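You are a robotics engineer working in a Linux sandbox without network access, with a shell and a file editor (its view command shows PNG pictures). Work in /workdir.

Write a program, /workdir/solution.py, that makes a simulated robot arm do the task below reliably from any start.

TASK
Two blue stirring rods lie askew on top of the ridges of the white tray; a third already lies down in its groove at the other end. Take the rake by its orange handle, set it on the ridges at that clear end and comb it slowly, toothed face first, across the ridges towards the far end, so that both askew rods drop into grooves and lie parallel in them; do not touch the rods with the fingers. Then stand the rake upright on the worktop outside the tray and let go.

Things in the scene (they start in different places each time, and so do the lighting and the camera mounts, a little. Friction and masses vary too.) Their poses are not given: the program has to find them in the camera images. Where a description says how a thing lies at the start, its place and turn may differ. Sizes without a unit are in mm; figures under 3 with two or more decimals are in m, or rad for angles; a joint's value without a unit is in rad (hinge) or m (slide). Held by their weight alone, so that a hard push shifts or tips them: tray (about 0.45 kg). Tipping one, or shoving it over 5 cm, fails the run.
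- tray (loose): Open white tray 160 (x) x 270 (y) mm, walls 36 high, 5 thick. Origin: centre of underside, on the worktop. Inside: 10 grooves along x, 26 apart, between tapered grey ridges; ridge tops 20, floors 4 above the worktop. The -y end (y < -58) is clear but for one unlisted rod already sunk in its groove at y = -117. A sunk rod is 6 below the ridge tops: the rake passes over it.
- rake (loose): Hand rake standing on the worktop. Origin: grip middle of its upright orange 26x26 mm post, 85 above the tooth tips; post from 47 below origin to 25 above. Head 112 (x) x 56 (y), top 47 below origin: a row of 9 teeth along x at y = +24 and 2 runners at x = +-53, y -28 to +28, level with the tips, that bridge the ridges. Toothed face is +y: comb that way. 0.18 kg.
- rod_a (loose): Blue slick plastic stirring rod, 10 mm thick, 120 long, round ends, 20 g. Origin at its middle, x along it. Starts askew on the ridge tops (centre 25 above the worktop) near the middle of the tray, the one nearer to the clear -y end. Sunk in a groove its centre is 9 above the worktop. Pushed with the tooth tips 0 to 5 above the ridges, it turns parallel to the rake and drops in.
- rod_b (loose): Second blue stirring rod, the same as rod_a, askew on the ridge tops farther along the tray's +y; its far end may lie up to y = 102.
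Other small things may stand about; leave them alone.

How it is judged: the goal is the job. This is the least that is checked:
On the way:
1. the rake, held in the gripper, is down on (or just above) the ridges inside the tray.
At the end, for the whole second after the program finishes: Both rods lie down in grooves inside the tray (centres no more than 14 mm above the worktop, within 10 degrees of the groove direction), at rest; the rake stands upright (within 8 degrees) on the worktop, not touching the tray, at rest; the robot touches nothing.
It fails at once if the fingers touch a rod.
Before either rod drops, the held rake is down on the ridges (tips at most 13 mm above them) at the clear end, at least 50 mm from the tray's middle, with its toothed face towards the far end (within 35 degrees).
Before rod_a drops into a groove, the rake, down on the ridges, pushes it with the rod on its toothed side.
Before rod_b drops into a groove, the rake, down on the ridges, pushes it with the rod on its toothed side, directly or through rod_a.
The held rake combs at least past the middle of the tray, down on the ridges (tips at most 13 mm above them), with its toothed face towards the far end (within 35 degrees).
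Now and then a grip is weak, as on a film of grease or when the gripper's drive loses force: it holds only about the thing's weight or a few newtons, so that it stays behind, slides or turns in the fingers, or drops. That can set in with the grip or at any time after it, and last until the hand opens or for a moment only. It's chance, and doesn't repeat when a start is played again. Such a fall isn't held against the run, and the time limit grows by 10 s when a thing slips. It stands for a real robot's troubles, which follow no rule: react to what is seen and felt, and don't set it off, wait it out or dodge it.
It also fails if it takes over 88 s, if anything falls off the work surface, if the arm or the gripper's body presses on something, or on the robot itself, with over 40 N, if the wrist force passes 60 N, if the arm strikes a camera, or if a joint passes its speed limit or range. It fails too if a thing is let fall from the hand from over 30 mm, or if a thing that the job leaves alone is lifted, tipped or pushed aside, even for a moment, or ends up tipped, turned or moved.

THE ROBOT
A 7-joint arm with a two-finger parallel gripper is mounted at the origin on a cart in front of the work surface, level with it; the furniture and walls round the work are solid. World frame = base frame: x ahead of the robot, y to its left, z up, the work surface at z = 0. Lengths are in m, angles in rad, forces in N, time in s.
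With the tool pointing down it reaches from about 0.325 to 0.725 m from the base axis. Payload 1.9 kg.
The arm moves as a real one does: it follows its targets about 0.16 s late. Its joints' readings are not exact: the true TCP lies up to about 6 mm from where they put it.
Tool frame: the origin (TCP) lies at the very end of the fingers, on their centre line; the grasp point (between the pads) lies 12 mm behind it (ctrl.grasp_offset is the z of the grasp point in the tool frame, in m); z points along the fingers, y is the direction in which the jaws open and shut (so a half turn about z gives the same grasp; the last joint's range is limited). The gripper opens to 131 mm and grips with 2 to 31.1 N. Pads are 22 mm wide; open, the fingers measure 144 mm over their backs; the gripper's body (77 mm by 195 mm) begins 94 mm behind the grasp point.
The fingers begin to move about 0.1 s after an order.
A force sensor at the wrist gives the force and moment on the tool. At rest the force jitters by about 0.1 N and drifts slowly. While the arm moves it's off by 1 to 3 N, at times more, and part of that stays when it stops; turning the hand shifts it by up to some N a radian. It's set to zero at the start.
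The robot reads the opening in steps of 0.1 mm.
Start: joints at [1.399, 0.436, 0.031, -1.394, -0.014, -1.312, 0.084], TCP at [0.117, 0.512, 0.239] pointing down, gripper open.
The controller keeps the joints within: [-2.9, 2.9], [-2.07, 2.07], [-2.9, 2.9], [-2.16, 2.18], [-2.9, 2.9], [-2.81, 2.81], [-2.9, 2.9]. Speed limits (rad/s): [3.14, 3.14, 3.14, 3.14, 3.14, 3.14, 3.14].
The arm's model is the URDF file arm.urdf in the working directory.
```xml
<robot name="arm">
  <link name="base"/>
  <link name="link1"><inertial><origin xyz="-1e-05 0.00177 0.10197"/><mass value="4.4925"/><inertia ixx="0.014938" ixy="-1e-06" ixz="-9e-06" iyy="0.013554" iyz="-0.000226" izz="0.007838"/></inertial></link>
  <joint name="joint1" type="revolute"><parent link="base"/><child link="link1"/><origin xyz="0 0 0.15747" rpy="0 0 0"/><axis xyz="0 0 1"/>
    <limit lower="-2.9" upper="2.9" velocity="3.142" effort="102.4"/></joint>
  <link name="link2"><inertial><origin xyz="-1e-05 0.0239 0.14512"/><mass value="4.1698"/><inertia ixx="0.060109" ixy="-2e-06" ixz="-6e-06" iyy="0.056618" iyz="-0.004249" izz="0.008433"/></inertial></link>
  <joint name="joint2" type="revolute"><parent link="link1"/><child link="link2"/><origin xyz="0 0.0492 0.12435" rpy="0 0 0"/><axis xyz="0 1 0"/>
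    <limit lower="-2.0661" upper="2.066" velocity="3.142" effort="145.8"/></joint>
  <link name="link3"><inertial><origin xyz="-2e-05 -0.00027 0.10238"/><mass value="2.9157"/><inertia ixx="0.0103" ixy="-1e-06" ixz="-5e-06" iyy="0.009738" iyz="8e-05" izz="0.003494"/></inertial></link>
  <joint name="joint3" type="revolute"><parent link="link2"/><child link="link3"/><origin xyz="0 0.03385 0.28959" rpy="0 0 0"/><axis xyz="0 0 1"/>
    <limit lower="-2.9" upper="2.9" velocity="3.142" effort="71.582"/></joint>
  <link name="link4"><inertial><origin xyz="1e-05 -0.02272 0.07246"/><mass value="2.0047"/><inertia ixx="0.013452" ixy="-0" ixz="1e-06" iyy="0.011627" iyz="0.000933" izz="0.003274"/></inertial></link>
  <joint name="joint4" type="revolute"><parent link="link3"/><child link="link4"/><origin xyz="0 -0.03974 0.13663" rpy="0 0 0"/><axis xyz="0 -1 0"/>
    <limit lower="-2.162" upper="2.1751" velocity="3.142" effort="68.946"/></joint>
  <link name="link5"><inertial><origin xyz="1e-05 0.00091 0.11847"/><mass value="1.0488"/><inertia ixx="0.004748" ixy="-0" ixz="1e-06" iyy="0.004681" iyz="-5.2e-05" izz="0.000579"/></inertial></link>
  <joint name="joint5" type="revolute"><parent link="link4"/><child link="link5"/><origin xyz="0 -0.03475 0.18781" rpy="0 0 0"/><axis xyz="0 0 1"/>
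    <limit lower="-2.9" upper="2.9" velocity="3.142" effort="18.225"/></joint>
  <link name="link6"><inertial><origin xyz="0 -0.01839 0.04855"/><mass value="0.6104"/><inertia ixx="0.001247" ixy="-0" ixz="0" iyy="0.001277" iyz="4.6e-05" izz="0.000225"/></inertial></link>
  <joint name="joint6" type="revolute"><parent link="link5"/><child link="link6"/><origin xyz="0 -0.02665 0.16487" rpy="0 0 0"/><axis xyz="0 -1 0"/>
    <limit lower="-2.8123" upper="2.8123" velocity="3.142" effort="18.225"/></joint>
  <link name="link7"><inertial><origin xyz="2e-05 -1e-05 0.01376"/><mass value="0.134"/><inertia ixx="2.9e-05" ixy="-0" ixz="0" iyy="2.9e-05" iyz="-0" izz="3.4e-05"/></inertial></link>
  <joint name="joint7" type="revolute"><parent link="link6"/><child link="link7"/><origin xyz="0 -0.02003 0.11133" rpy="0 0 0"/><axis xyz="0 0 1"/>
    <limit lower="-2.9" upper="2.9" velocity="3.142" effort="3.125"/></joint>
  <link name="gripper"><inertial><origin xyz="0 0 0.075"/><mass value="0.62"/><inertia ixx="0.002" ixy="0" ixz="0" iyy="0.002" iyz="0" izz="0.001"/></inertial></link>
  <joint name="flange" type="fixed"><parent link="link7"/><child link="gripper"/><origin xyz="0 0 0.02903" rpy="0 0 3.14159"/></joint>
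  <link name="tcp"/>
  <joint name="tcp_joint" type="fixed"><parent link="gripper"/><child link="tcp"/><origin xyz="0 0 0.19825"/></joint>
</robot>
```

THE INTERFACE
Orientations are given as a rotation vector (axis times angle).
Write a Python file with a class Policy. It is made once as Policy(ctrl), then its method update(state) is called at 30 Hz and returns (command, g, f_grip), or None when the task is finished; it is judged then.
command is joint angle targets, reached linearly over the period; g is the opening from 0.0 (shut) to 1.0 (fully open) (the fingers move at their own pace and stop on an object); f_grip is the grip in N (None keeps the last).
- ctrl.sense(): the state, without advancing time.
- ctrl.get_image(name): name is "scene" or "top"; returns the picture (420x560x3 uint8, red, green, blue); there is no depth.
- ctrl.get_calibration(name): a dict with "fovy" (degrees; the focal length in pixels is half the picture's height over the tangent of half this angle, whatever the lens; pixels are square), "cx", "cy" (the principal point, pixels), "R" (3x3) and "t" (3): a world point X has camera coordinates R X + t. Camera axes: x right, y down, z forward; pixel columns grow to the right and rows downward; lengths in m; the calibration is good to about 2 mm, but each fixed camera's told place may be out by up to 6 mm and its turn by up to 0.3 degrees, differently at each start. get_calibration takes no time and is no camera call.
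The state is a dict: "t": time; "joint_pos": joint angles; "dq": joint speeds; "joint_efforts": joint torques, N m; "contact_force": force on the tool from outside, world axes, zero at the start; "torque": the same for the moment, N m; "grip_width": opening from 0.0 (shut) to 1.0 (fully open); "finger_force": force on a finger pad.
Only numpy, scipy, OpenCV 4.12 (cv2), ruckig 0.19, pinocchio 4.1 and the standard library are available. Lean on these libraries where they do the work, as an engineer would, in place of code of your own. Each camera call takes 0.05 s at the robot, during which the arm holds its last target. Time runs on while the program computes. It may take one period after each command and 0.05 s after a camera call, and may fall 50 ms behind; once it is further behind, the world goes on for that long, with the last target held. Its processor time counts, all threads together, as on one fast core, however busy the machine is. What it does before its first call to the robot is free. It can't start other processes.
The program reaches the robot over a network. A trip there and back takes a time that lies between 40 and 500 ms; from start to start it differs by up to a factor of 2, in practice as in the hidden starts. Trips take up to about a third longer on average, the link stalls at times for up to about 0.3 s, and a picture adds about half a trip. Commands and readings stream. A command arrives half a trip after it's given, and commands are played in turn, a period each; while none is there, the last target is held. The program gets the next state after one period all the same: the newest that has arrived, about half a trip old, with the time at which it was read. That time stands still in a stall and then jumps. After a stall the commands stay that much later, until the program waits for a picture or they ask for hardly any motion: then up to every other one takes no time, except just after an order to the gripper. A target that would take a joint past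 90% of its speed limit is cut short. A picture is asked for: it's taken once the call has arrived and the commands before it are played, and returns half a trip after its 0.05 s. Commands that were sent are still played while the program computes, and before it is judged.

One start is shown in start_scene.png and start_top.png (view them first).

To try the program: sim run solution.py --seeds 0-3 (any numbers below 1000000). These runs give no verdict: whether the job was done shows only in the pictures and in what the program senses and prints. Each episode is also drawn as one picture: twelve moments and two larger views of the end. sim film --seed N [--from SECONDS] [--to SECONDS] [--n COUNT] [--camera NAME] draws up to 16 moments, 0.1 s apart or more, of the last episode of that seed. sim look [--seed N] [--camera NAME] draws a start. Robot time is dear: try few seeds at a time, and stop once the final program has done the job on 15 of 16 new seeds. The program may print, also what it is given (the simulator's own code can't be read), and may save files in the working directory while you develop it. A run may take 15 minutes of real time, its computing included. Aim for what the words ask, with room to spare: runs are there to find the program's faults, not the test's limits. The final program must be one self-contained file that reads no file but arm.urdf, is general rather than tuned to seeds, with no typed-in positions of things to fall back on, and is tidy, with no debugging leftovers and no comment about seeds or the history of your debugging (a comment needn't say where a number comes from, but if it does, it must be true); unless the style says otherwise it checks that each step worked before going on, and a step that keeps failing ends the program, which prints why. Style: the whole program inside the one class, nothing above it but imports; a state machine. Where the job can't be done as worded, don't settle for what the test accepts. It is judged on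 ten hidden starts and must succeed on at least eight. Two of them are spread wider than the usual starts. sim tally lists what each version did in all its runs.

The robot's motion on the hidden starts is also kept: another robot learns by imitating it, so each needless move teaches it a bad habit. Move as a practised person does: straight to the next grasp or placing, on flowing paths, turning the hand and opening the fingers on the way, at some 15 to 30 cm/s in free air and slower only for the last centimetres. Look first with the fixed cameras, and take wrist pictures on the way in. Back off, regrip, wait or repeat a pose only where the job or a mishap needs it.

View /workdir/start_scene.png

View /workdir/start_top.png

```bash
cd /workdir; ls -la; sim --help; sim run --help; sim look --help; sim film --help; nproc; python3 -c "import cv2,pinocchio,ruckig;print(cv2.__version__)"
```

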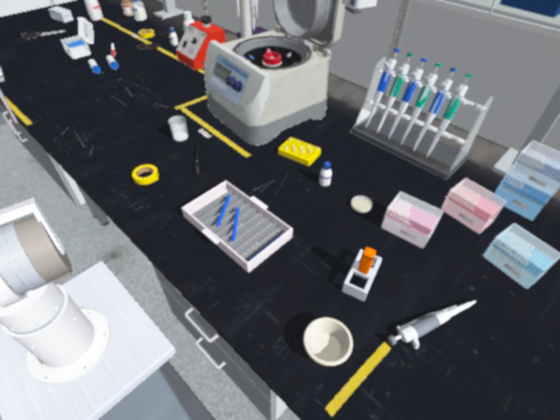

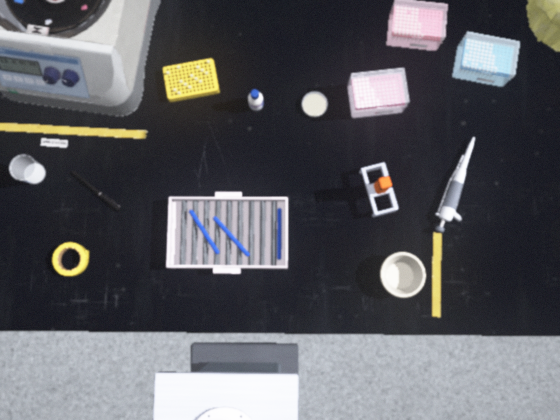

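```text
total 684
drwxr-xr-x  3 agent agent   4096 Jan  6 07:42 .
drwxr-xr-x 23 root  root    4096 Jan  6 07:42 ..
-rw-r--r--  1 agent agent   3476 Jan  1  1970 arm.urdf
drwxr-xr-x  2 agent agent   4096 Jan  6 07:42 pics
-rw-r--r--  1 agent agent 321976 Jan  1  1970 start_scene.png
-rw-r--r--  1 agent agent 358005 Jan  1  1970 start_top.png
usage: sim [-h] {run,look,film,tally} ...

positional arguments:
  {run,look,film,tally}

options:
  -h, --help            show this help message and exit
usage: sim run [-h] [--seeds SEEDS] [--film] program

positional arguments:
  program

options:
  -h, --help     show this help message and exit
  --seeds SEEDS
  --film
usage: sim look [-h] [--seed SEED] [--camera CAMERA]

options:
  -h, --help       show this help message and exit
  --seed SEED
  --camera CAMERA
usage: sim film [-h] [--seed SEED] [--from START] [--to STOP] [--n N]
                [--camera CAMERA]

options:
  -h, --help       show this help message and exit
  --seed SEED
  --from START
  --to STOP
  --n N
  --camera CAMERA
4
4.12.0
```

```bash
cd /workdir; cat arm.urdf | head -5; ls pics; for s in 0 1 2 3; do sim look --seed $s; done; ls pics; sim tally
python3 -c "
import cv2
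a=cv2.imread('start_top.png');b=cv2.imread('start_scene.png')
cv2.imwrite('/tmp/a.png',cv2.resize(a[140:300,150:420],None,fx=5,fy=5,interpolation=cv2.INTER_CUBIC))
cv2.imwrite('/tmp/b.png',cv2.resize(b[160:320,160:430],None,fx=5,fy=5,interpolation=cv2.INTER_CUBIC))"
```

View /tmp/a.png

View /tmp/b.png

```text
<robot name="arm">
  <link name="base"/>
  <link name="link1"><inertial><origin xyz="-1e-05 0.00177 0.10197"/><mass value="4.4925"/><inertia ixx="0.014938" ixy="-1e-06" ixz="-9e-06" iyy="0.013554" iyz="-0.000226" izz="0.007838"/></inertial></link>
  <joint name="joint1" type="revolute"><parent link="base"/><child link="link1"/><origin xyz="0 0 0.15747" rpy="0 0 0"/><axis xyz="0 0 1"/>
    <limit lower="-2.9" upper="2.9" velocity="3.142" effort="102.4"/></joint>
picture: /workdir/pics/look_1.png
picture: /workdir/pics/look_2.png
picture: /workdir/pics/look_3.png
picture: /workdir/pics/look_4.png
look_1.png
look_2.png
look_3.png
look_4.png
no runs yet
```

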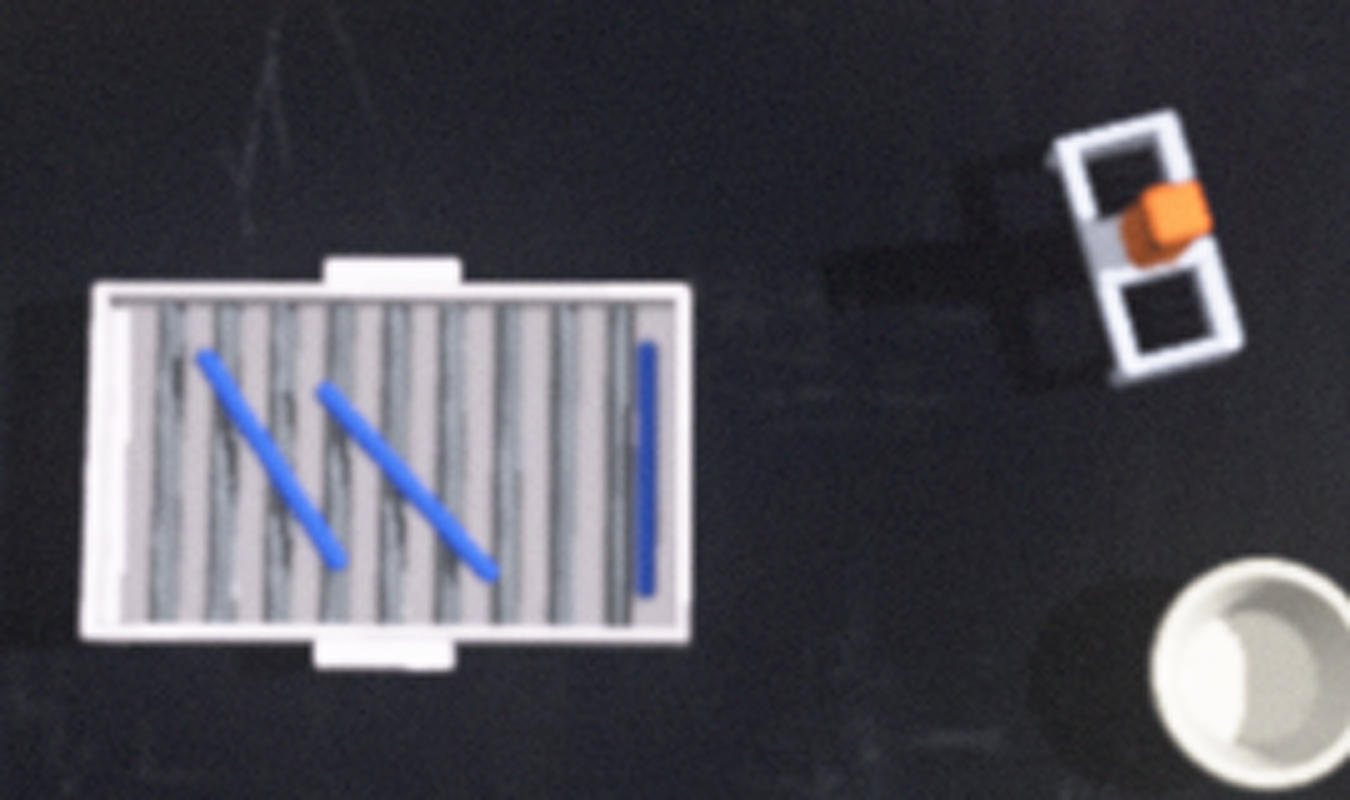

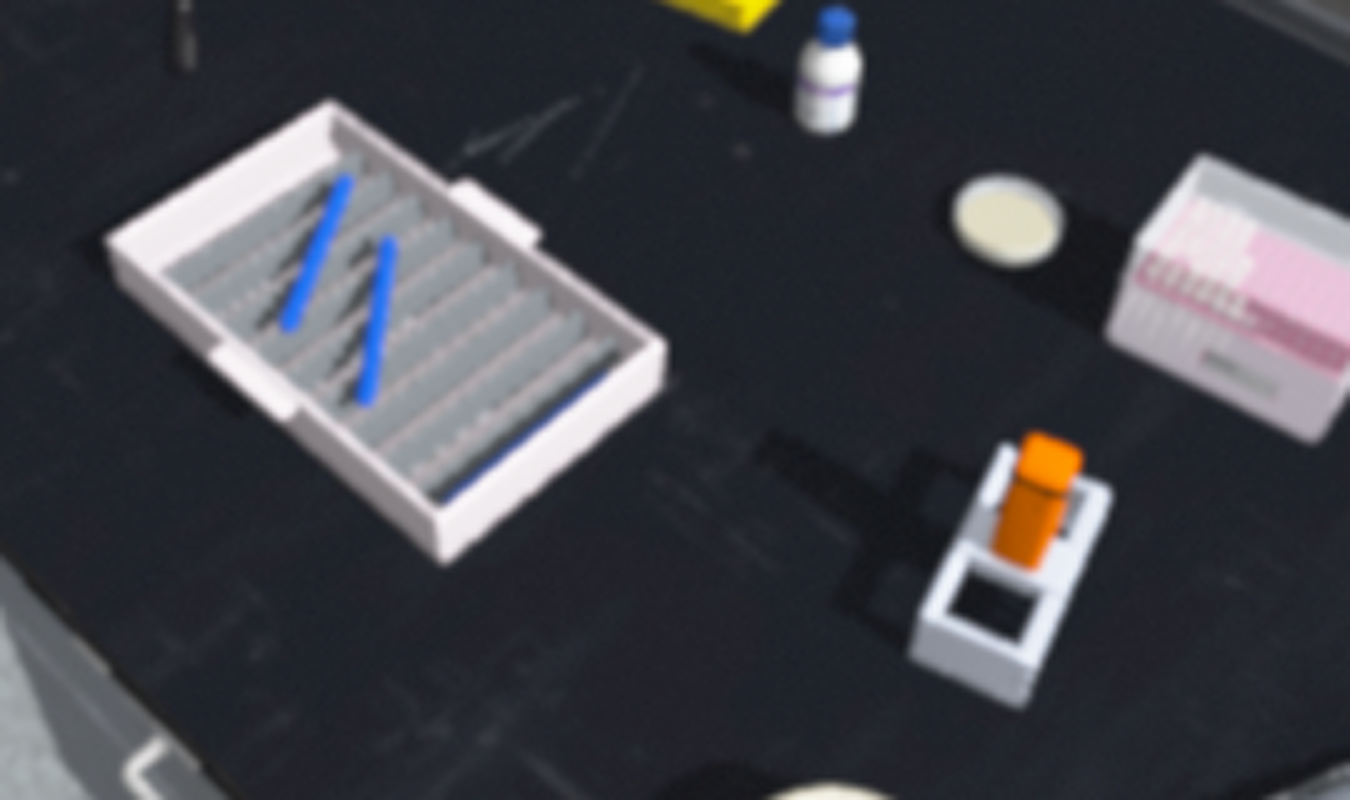

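View /workdir/pics/look_1.png

View /workdir/pics/look_2.png

View /workdir/pics/look_3.png

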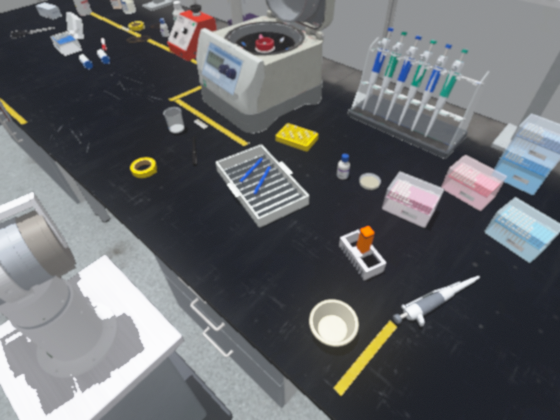

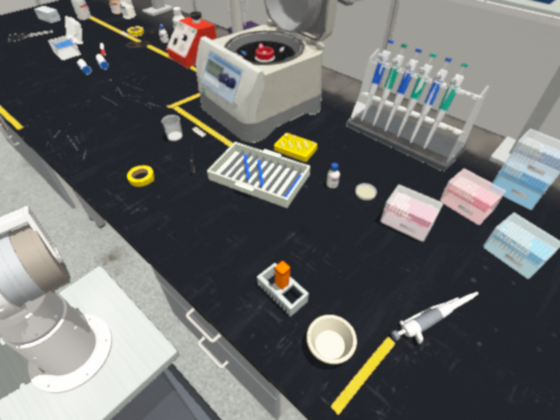

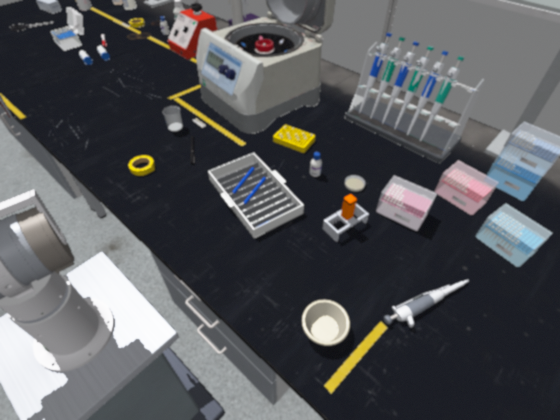

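```bash
cd /workdir; mkdir -p data; cat > cap.py <<'E'
import numpy as np, pickle, os, time
class Policy:
    def __init__(s, ctrl):
        s.c=ctrl
    def update(s, st):
        d={}
        for n in ('top','scene'):
            d[n]=s.c.get_image(n); d[n+'_cal']=s.c.get_calibration(n)
        d['st']=st
        k=len(os.listdir('data'))
        pickle.dump(d,open('data/%03d.pkl'%k,'wb'))
        print(k,st['t'],s.c.sense()['t'])
        if k==0: print(st,d['top_cal'],d['scene_cal'],s.c.grasp_offset,[a for a in dir(s.c) if a[0]!='_'])
        return None
E
time sim run cap.py --seeds 0-11; ls data pics
```

```text
seed 0: ran (1.91 s)
  peaks (forces smoothed over 0.04 s; joint_speed as a share of its limit): {'wrist_N': 0.03, 'joint_speed': 0.0}
  printed:
    2 0.0 0.5417
seed 1: ran (1.95 s)
  peaks (forces smoothed over 0.04 s; joint_speed as a share of its limit): {'wrist_N': 0.03, 'joint_speed': 0.0}
  printed:
    3 0.0 0.5333
seed 2: ran (1.85 s)
  peaks (forces smoothed over 0.04 s; joint_speed as a share of its limit): {'wrist_N': 0.03, 'joint_speed': 0.0}
  printed:
    0 0.0 0.4917
    {'t': 0.0, 'joint_pos': array([ 1.39872367,  0.43572065,  0.032711  , -1.39986553, -0.01185806,
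           -1.3124833 ,  0.08370024]), 'dq': array([-2.75115562e-04,  6.05232369e-04, -2.56468456e-05, -1.38958100e-03,
           -2.28879995e-04,  7.91122232e-04,  4.18978572e-04]), 'joint_efforts': array([-1.06823006e-02, -2.58141284e+01, -1.61450648e+00,  8.72338160e+00,
           -6.39700066e-01,  1.07374509e-02, -1.45140482e-03]), 'contact_force': array([0., 0., 0.]), 'torque': array([ 0.00092558,  0.00482881, -0.00262995]), 'finger_force': 0.0, 'grip_width': 1.0002286236854139} {'fovy': 38.72685707908339, 'cx': 279.9898516290817, 'cy': 203.83668384449234, 'R': array([[-0.02918705, -0.99954971, -0.00696409],
           [-0.98961124,  0.02987665, -0.14063068],
           [ 0.14077542,  0.00278714, -0.99003763]]), 't': array([-0.08973083,  0.52749164,  1.3441219 ])} {'fovy': 60.72516111611225, 'cx': 281.03704822298346, 'cy': 209.0216591196675, 'R': array([[ 0.67725852, -0.73574347,  0.00156107],
           [-0.54414375, -0.50231507, -0.67200235],
           [ 0.49520549,  0.45426987, -0.74054737]]), 't': array([-0.43955067,  0.26780368,  0.77272848])} -0.0115 ['Unreachable', 'get_calibration', 'get_image', 'grasp_offset', 'sense']
seed 3: ran (1.83 s)
  peaks (forces smoothed over 0.04 s; joint_speed as a share of its limit): {'wrist_N': 0.03, 'joint_speed': 0.0}
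  printed:
    1 0.0 0.4667
seed 4: ran (1.84 s)
  peaks (forces smoothed over 0.04 s; joint_speed as a share of its limit): {'wrist_N': 0.03, 'joint_speed': 0.0}
  printed:
    4 0.0 0.475
seed 5: ran (2.1 s)
  peaks (forces smoothed over 0.04 s; joint_speed as a share of its limit): {'wrist_N': 0.03, 'joint_speed': 0.0}
  printed:
    6 0.0 0.7167
seed 6: ran (1.77 s)
  peaks (forces smoothed over 0.04 s; joint_speed as a share of its limit): {'wrist_N': 0.03, 'joint_speed': 0.0}
  printed:
    7 0.0 0.4167
seed 7: ran (1.77 s)
  peaks (forces smoothed over 0.04 s; joint_speed as a share of its limit): {'wrist_N': 0.03, 'joint_speed': 0.0}
  printed:
    5 0.0 0.4083
seed 8: ran (2.01 s)
  peaks (forces smoothed over 0.04 s; joint_speed as a share of its limit): {'wrist_N': 0.03, 'joint_speed': 0.0}
  printed:
    10 0.0 0.6083
seed 9: ran (1.97 s)
  peaks (forces smoothed over 0.04 s; joint_speed as a share of its limit): {'wrist_N': 0.03, 'joint_speed': 0.0}
  printed:
    11 0.0 0.5833
seed 10: ran (1.9 s)
  peaks (forces smoothed over 0.04 s; joint_speed as a share of its limit): {'wrist_N': 0.03, 'joint_speed': 0.0}
  printed:
    8 0.0 0.5083
seed 11: ran (1.76 s)
  peaks (forces smoothed over 0.04 s; joint_speed as a share of its limit): {'wrist_N': 0.03, 'joint_speed': 0.0}
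  printed:
    9 0.0 0.4
12 run
data:
000.pkl
001.pkl
002.pkl
003.pkl
004.pkl
005.pkl
006.pkl
007.pkl
008.pkl
009.pkl
010.pkl
011.pkl

pics:
look_1.png
look_2.png
look_3.png
look_4.png

real	0m11.965s
user	0m0.018s
sys	0m0.009s
```

```bash
cd /workdir; cat > /tmp/m.py <<'E'
import cv2,pickle,numpy as np,glob
T=[];S=[];RT=[]
for f in sorted(glob.glob('data/*.pkl')):
    d=pickle.load(open(f,'rb'))
    T.append(d['top'][:,:,::-1])
    for n in('top','scene'):
        c=d[n+'_cal'];print(n,np.round(-c['R'].T@c['t'],3),round(c['fovy'],1),round(c['cx']),round(c['cy']),end=' | ')
    print()
    row=[]
    for n in ('top','scene'):
        im=d[n];h=cv2.cvtColor(im,cv2.COLOR_RGB2HSV)
        m=((h[...,0]>6)&(h[...,0]<19)&(h[...,1]>150)&(h[...,2]>110)).astype(np.uint8)
        k,l,st,ce=cv2.connectedComponentsWithStats(m);i=1+np.argmax(st[1:,4]);x,y=ce[i]
        p=cv2.getRectSubPix(im,(76,76),(round(x)+.5,round(y)+.5+(10 if n=='scene' else 0)))
        row.append(cv2.resize(p[:,:,::-1],None,fx=5,fy=5,interpolation=cv2.INTER_CUBIC))
    RT.append(np.hstack(row))
cv2.imwrite('/tmp/a.png',np.vstack([np.hstack(T[i:i+3]) for i in range(0,12,3)]))
cv2.imwrite('/tmp/b.png',np.vstack([np.hstack(RT[i:i+2]) for i in range(0,6,2)]))
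cv2.imwrite('/tmp/c.png',np.vstack([np.hstack(RT[i:i+2]) for i in range(6,12,2)]))
E
python3 /tmp/m.py
```

View /tmp/a.png

View /tmp/b.png

View /tmp/c.png

```text
top [ 0.33  -0.109  1.404] 38.7 280 204 | scene [ 0.061 -0.54   0.753] 60.7 281 209 | 
top [ 0.345 -0.11   1.399] 38.7 280 204 | scene [ 0.07  -0.528  0.757] 60.7 281 209 | 
top [ 0.344 -0.091  1.38 ] 38.7 280 204 | scene [ 0.065 -0.54   0.744] 60.7 281 209 | 
top [ 0.344 -0.102  1.375] 38.7 280 204 | scene [ 0.082 -0.521  0.747] 60.7 281 209 | 
top [ 0.346 -0.103  1.372] 38.7 280 204 | scene [ 0.077 -0.517  0.769] 60.7 281 209 | 
top [ 0.345 -0.093  1.372] 38.7 280 204 | scene [ 0.051 -0.533  0.741] 60.7 281 209 | 
top [ 0.321 -0.103  1.402] 38.7 280 204 | scene [ 0.072 -0.512  0.746] 60.7 281 209 | 
top [ 0.328 -0.122  1.403] 38.7 280 204 | scene [ 0.083 -0.512  0.77 ] 60.7 281 209 | 
top [ 0.333 -0.107  1.406] 38.7 280 204 | scene [ 0.052 -0.518  0.743] 60.7 281 209 | 
top [ 0.321 -0.105  1.373] 38.7 280 204 | scene [ 0.053 -0.516  0.765] 60.7 281 209 | 
top [ 0.319 -0.097  1.394] 38.7 280 204 | scene [ 0.051 -0.52   0.764] 60.7 281 209 | 
top [ 0.318 -0.108  1.399] 38.7 280 204 | scene [ 0.062 -0.507  0.745] 60.7 281 209 |
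```

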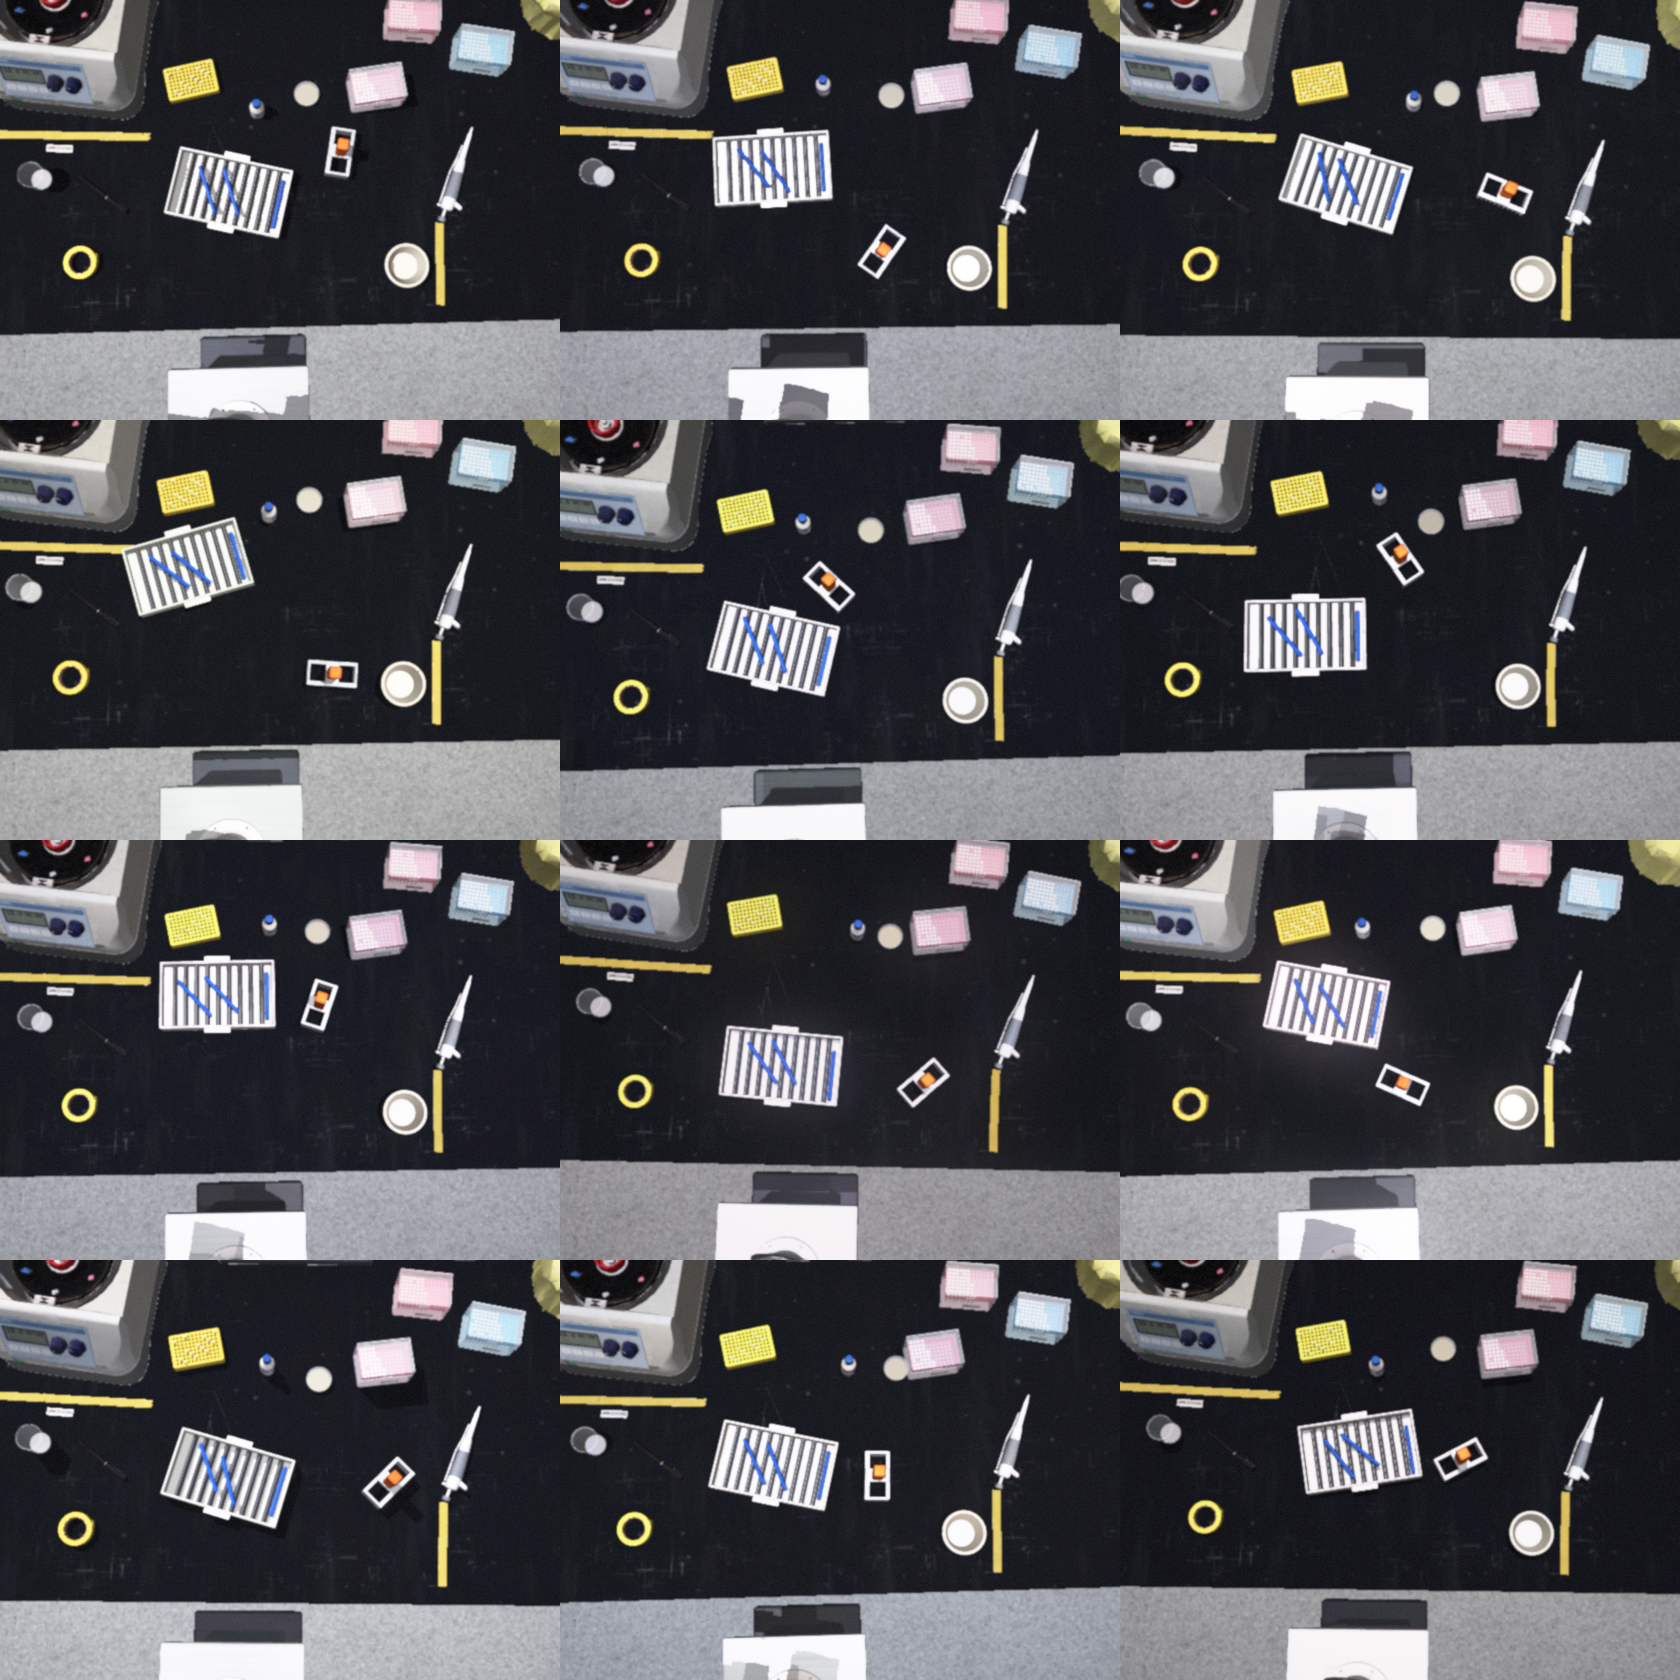

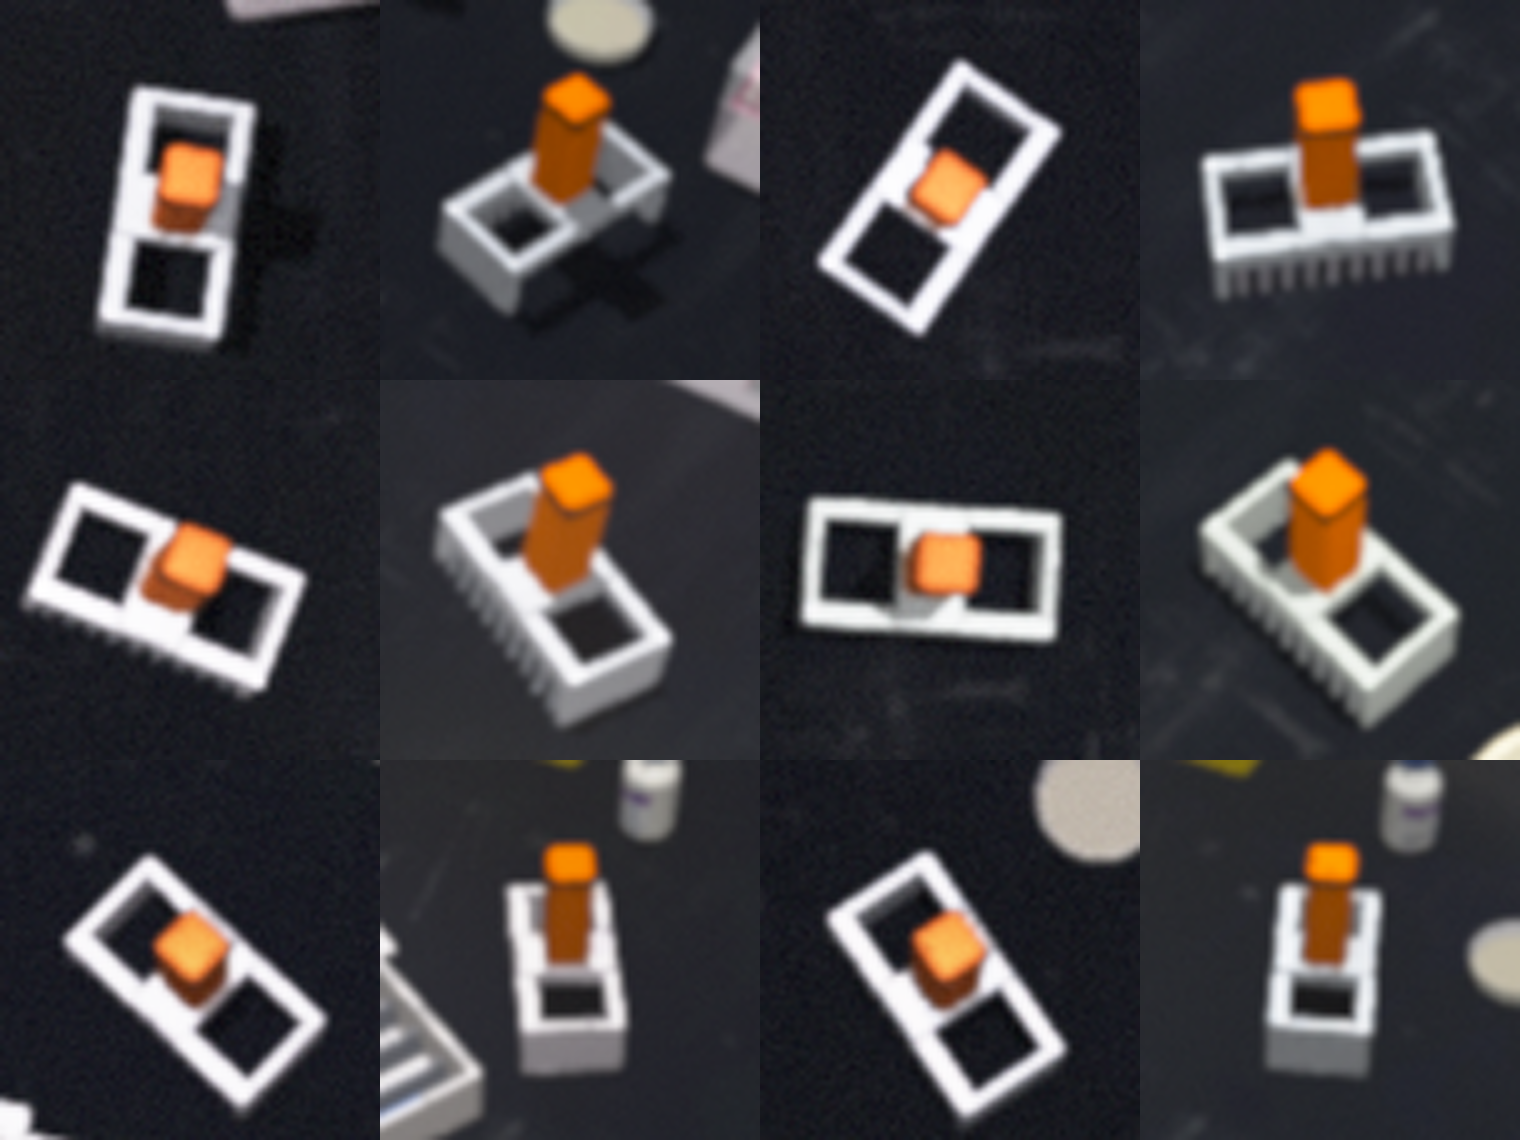

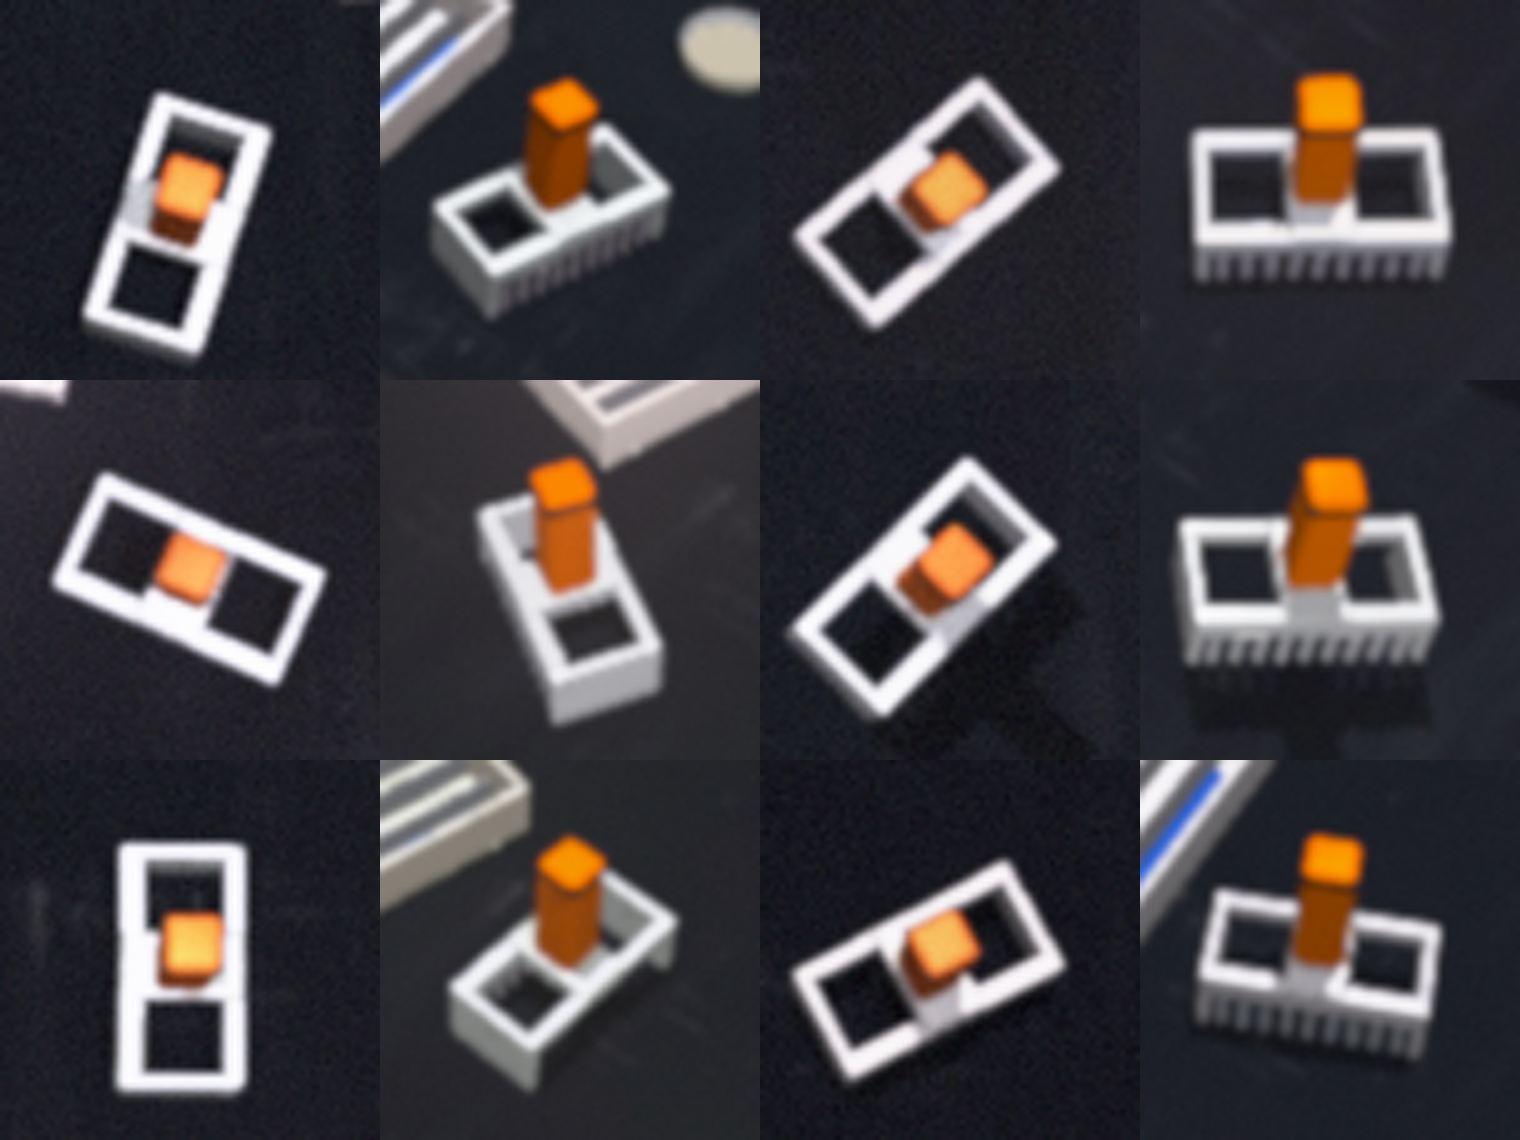

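```bash
cd /workdir; mkdir -p dev; cat > dev/geo.py <<'E'
import cv2,pickle,numpy as np,glob,time
from scipy.spatial.transform import Rotation as Rot
from scipy.optimize import least_squares
C=np.array([[i,j,k] for i in(0,1) for j in(0,1) for k in(0,1)])
F=np.array([[0,1,3,2],[4,5,7,6],[0,1,5,4],[2,3,7,6],[0,2,6,4],[1,3,7,5]])
N=np.array([[-1,0,0],[1,0,0],[0,-1,0],[0,1,0],[0,0,-1],[0,0,1.]])
def cam(c):
    f=210/np.tan(np.radians(c['fovy'])/2);K=np.array([[f,0,c['cx']],[0,f,c['cy']],[0,0,1]])
    return dict(P=K@np.c_[c['R'],c['t']],eye=-c['R'].T@c['t'])
def proj(c,X):
    u=X@c['P'][:,:3].T+c['P'][:,3];return u[...,:2]/u[...,2:]
def back(c,uv,z):
    d=np.linalg.solve(c['P'][:,:3],np.r_[uv,1]);return c['eye']+d*(z-c['eye'][2])/d[2]
names='fy0 fz ry1 rz pw pz rx tw ts ty0 ty1 hx hy1 hy0 post cap capz top'.split()
G0=np.array([20,24,-21,30,15,30,49,2.5,11.5,21.5,26.5,56,28,-28,13,14,105,110.])
def rake(g):
    fy0,fz,ry1,rz,pw,pz,rx,tw,ts,ty0,ty1,hx,hy1,hy0,post,cap,capz,top=g
    B=[(i*ts-tw,i*ts+tw,ty0,ty1,0,fz,2) for i in range(-4,5)]
    B+=[(-rx,rx,fy0,hy1,fz,38,0),(-rx,rx,hy0,ry1,rz,38,0),(-pw,pw,ry1,fy0,pz,38,0),(rx,hx,hy0,hy1,0,38,0),(-hx,-rx,hy0,hy1,0,38,0),(-post,post,-post,post,38,capz,1),(-cap,cap,-cap,cap,capz,top,1)]
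    B=np.array(B);V=np.stack([B[:,C[:,0]],B[:,2+C[:,1]],B[:,4+C[:,2]]],-1)/1000
    return V[:,F].reshape(-1,4,3),np.tile(np.arange(6),len(B)),np.repeat(B[:,6],6).astype(int),np.repeat(B[:,5],6)
S=8
def render(c,M,p,o,sz,sig):
    Q,fn,mat,lev=M;R=Rot.from_rotvec([0,0,p[2]]).as_matrix();t=np.r_[p[:2],0]
    e=(c['eye']-t)@R;cen=Q.mean(1);vis=np.where(((e-cen)*N[fn]).sum(1)>0)[0]
    d=np.linalg.norm(cen[vis]-e,axis=1);vis=vis[np.lexsort((-d,fn[vis]==5,lev[vis]))]
    uv=np.round((((proj(c,Q[vis]@R.T+t)-o)+.5)*S-.5)*16).astype(np.int32)
    L=np.zeros((sz*S,sz*S),np.uint8)
    for q,i in zip(uv,vis): cv2.fillConvexPoly(L,q,int(1+mat[i]*3+fn[i]//2),8,4)
    return np.stack([cv2.GaussianBlur(cv2.resize((L==k).view(np.uint8)*255,(sz,sz),interpolation=cv2.INTER_AREA).astype(np.float32)/255,(0,0),sig).ravel() for k in range(9)],1)
def resid(v,M,p,sig,show=False):
    A=render(v['c'],M,p,v['o'],76,sig);y=v['y'];w=v['w'][:,None]
    col=np.linalg.solve((A*w).T@A+1e-2*np.eye(9),(A*w).T@y)
    if show:return (A@col).reshape(76,76,3)
    return ((A@col-y)*w).ravel()
def gn(f,x,h,n):
    for _ in range(n):
        r=f(x);J=np.stack([(f(x+d)-f(x-d))/2 for d in np.diag(h)],1);w=1/(1+(r/25)**2)
        x=x-h*np.clip(np.linalg.solve((J.T*w)@J+np.eye(len(x))*100,(J.T*w)@r),-4,4)
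    return x
if __name__=='__main__':
  yaws=[-7,145,68,90,47,32,163,130,65,135,0,115];Vs=[]
  for f,yw in zip(sorted(glob.glob('data/*.pkl')),yaws):
    d=pickle.load(open(f,'rb'))
    for n in('top','scene'):
        im=d[n];c=cam(d[n+'_cal']);h=cv2.cvtColor(im,cv2.COLOR_RGB2HSV)
        m=((h[...,0]>6)&(h[...,0]<19)&(h[...,1]>150)&(h[...,2]>110)).astype(np.uint8)
        k,l,st,ce=cv2.connectedComponentsWithStats(m);i=1+np.argmax(st[1:,4]);X=back(c,ce[i],.08)
        o=np.round(proj(c,np.r_[X[:2],.04])-38).astype(int)
        v=dict(c=c,o=o,y=im[o[1]:o[1]+76,o[0]:o[0]+76].reshape(-1,3).astype(np.float32),p=np.r_[X[:2],np.radians(yw)])
        v['w']=cv2.dilate((render(c,rake(G0),v['p'],o,76,1)[:,0]<.9).reshape(76,76).astype(np.uint8),np.ones((7,7))).ravel().astype(np.float32)
        Vs.append(v)
  g=np.r_[G0,.9]
  for it in range(4):
    M=rake(g[:-1])
    for v in Vs: v['p']=gn(lambda p:resid(v,M,p,g[-1]),v['p'],np.array([.001,.001,.02]),5 if it==0 else 2)
    def f(g):
        M=rake(g[:-1]);return np.concatenate([resid(v,M,v['p'],g[-1]) for v in Vs])
    g=gn(f,g,np.r_[np.ones(8)*.6,.2,np.ones(9)*.6,.05],2);print(dict(zip(names+['sig'],np.round(g,2).tolist())),f(g).std())
  M=rake(g[:-1]);out=[]
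  for a,b in zip(Vs[::2],Vs[1::2]):
    s=''
    for v in(a,b):
        p2=gn(lambda p:resid(v,M,p,g[-1]),v['p']+[0,0,np.pi],np.array([.001,.001,.02]),3)
        s+=' %.0f %.0f |'%tuple(np.log1p((resid(v,M,p,g[-1])/15)**2).sum() for p in(v['p'],p2))
    print(np.round(a['p']*[1e3,1e3,57.3],1),np.round((b['p']-a['p'])*[1e3,1e3,57.3],1),s)
    out.append(np.hstack([x for v in(a,b) for x in(v['y'].reshape(76,76,3),resid(v,M,v['p'],g[-1],1),128+3*resid(v,M,v['p'],g[-1]).reshape(76,76,3))]))
  cv2.imwrite('/tmp/a.png',cv2.resize(np.clip(np.vstack(out[:6]),0,255).astype(np.uint8)[:,:,::-1],None,fx=3.5,fy=3.5,interpolation=cv2.INTER_CUBIC))
E
time OMP_NUM_THREADS=1 python3 dev/geo.py
```

View /tmp/a.png

```text
{'fy0': 18.07, 'fz': 24.91, 'ry1': -19.52, 'rz': 28.68, 'pw': 14.91, 'pz': 29.6, 'rx': 49.42, 'tw': 2.58, 'ts': 10.93, 'ty0': 22.81, 'ty1': 26.81, 'hx': 56.56, 'hy1': 28.51, 'hy0': -28.19, 'post': 11.66, 'cap': 12.62, 'capz': 104.13, 'top': 108.63, 'sig': 0.83} 8.131353246386153
{'fy0': 17.74, 'fz': 25.17, 'ry1': -19.11, 'rz': 29.67, 'pw': 14.91, 'pz': 29.24, 'rx': 49.4, 'tw': 2.63, 'ts': 10.92, 'ty0': 23.58, 'ty1': 27.02, 'hx': 56.63, 'hy1': 28.73, 'hy0': -28.28, 'post': 11.27, 'cap': 12.46, 'capz': 102.81, 'top': 108.69, 'sig': 0.79} 7.415542592714481
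{'fy0': 17.64, 'fz': 25.33, 'ry1': -19.0, 'rz': 29.75, 'pw': 14.89, 'pz': 29.21, 'rx': 49.38, 'tw': 2.68, 'ts': 10.92, 'ty0': 23.65, 'ty1': 26.85, 'hx': 56.65, 'hy1': 28.85, 'hy0': -28.33, 'post': 11.14, 'cap': 12.44, 'capz': 101.87, 'top': 108.76, 'sig': 0.79} 7.341477298029341
{'fy0': 17.58, 'fz': 25.39, 'ry1': -18.94, 'rz': 29.96, 'pw': 14.87, 'pz': 29.13, 'rx': 49.38, 'tw': 2.7, 'ts': 10.92, 'ty0': 23.72, 'ty1': 26.8, 'hx': 56.65, 'hy1': 28.92, 'hy0': -28.35, 'post': 11.09, 'cap': 12.44, 'capz': 100.42, 'top': 108.8, 'sig': 0.79} 7.338414343461326
[ 645.3 -249.3  -10.9] [-9.1  3.3  0.2]  2407 3727 | 2183 3206 |
[ 411.8 -198.5  144.1] [-0.7  4.9  0.1]  981 2262 | 1271 3743 |
[ 567.4 -332.8   67.6] [-4.4 -0.8 -0.2]  1170 3440 | 1545 3991 |
[ 392.8 -224.5   85.2] [ 5.7 -8.2 -0. ]  2291 3087 | 2210 3990 |
[633.2 -92.4  44.7] [2.9 0.9 0.5]  1264 2846 | 797 1300 |
[ 668.5 -131.3   33.2] [-6.3 -1.2 -0.2]  1171 2490 | 1012 1388 |
[ 622.9 -202.   160.6] [3.4 0.7 0.4]  1908 2974 | 1255 3032 |
[ 434.8 -307.1  131.8] [ 2.5  5.2 -0.1]  1301 2496 | 1700 4708 |
[ 430.5 -129.4   64.2] [ 3.4  3.1 -0.3]  1083 2389 | 1894 2749 |
[ 502.9 -348.6  134.6] [ 1.4 -1.1 -0. ]  2275 3186 | 2409 6664 |
[ 506.1 -201.4   -2.6] [ 6.1  2.1 -0. ]  1605 2985 | 1419 2287 |
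[ 546.8 -228.5  118.3] [-8.5  1.9 -0.1]  2329 3246 | 2229 4662 |

real	0m19.253s
user	0m18.333s
sys	0m0.782s
```

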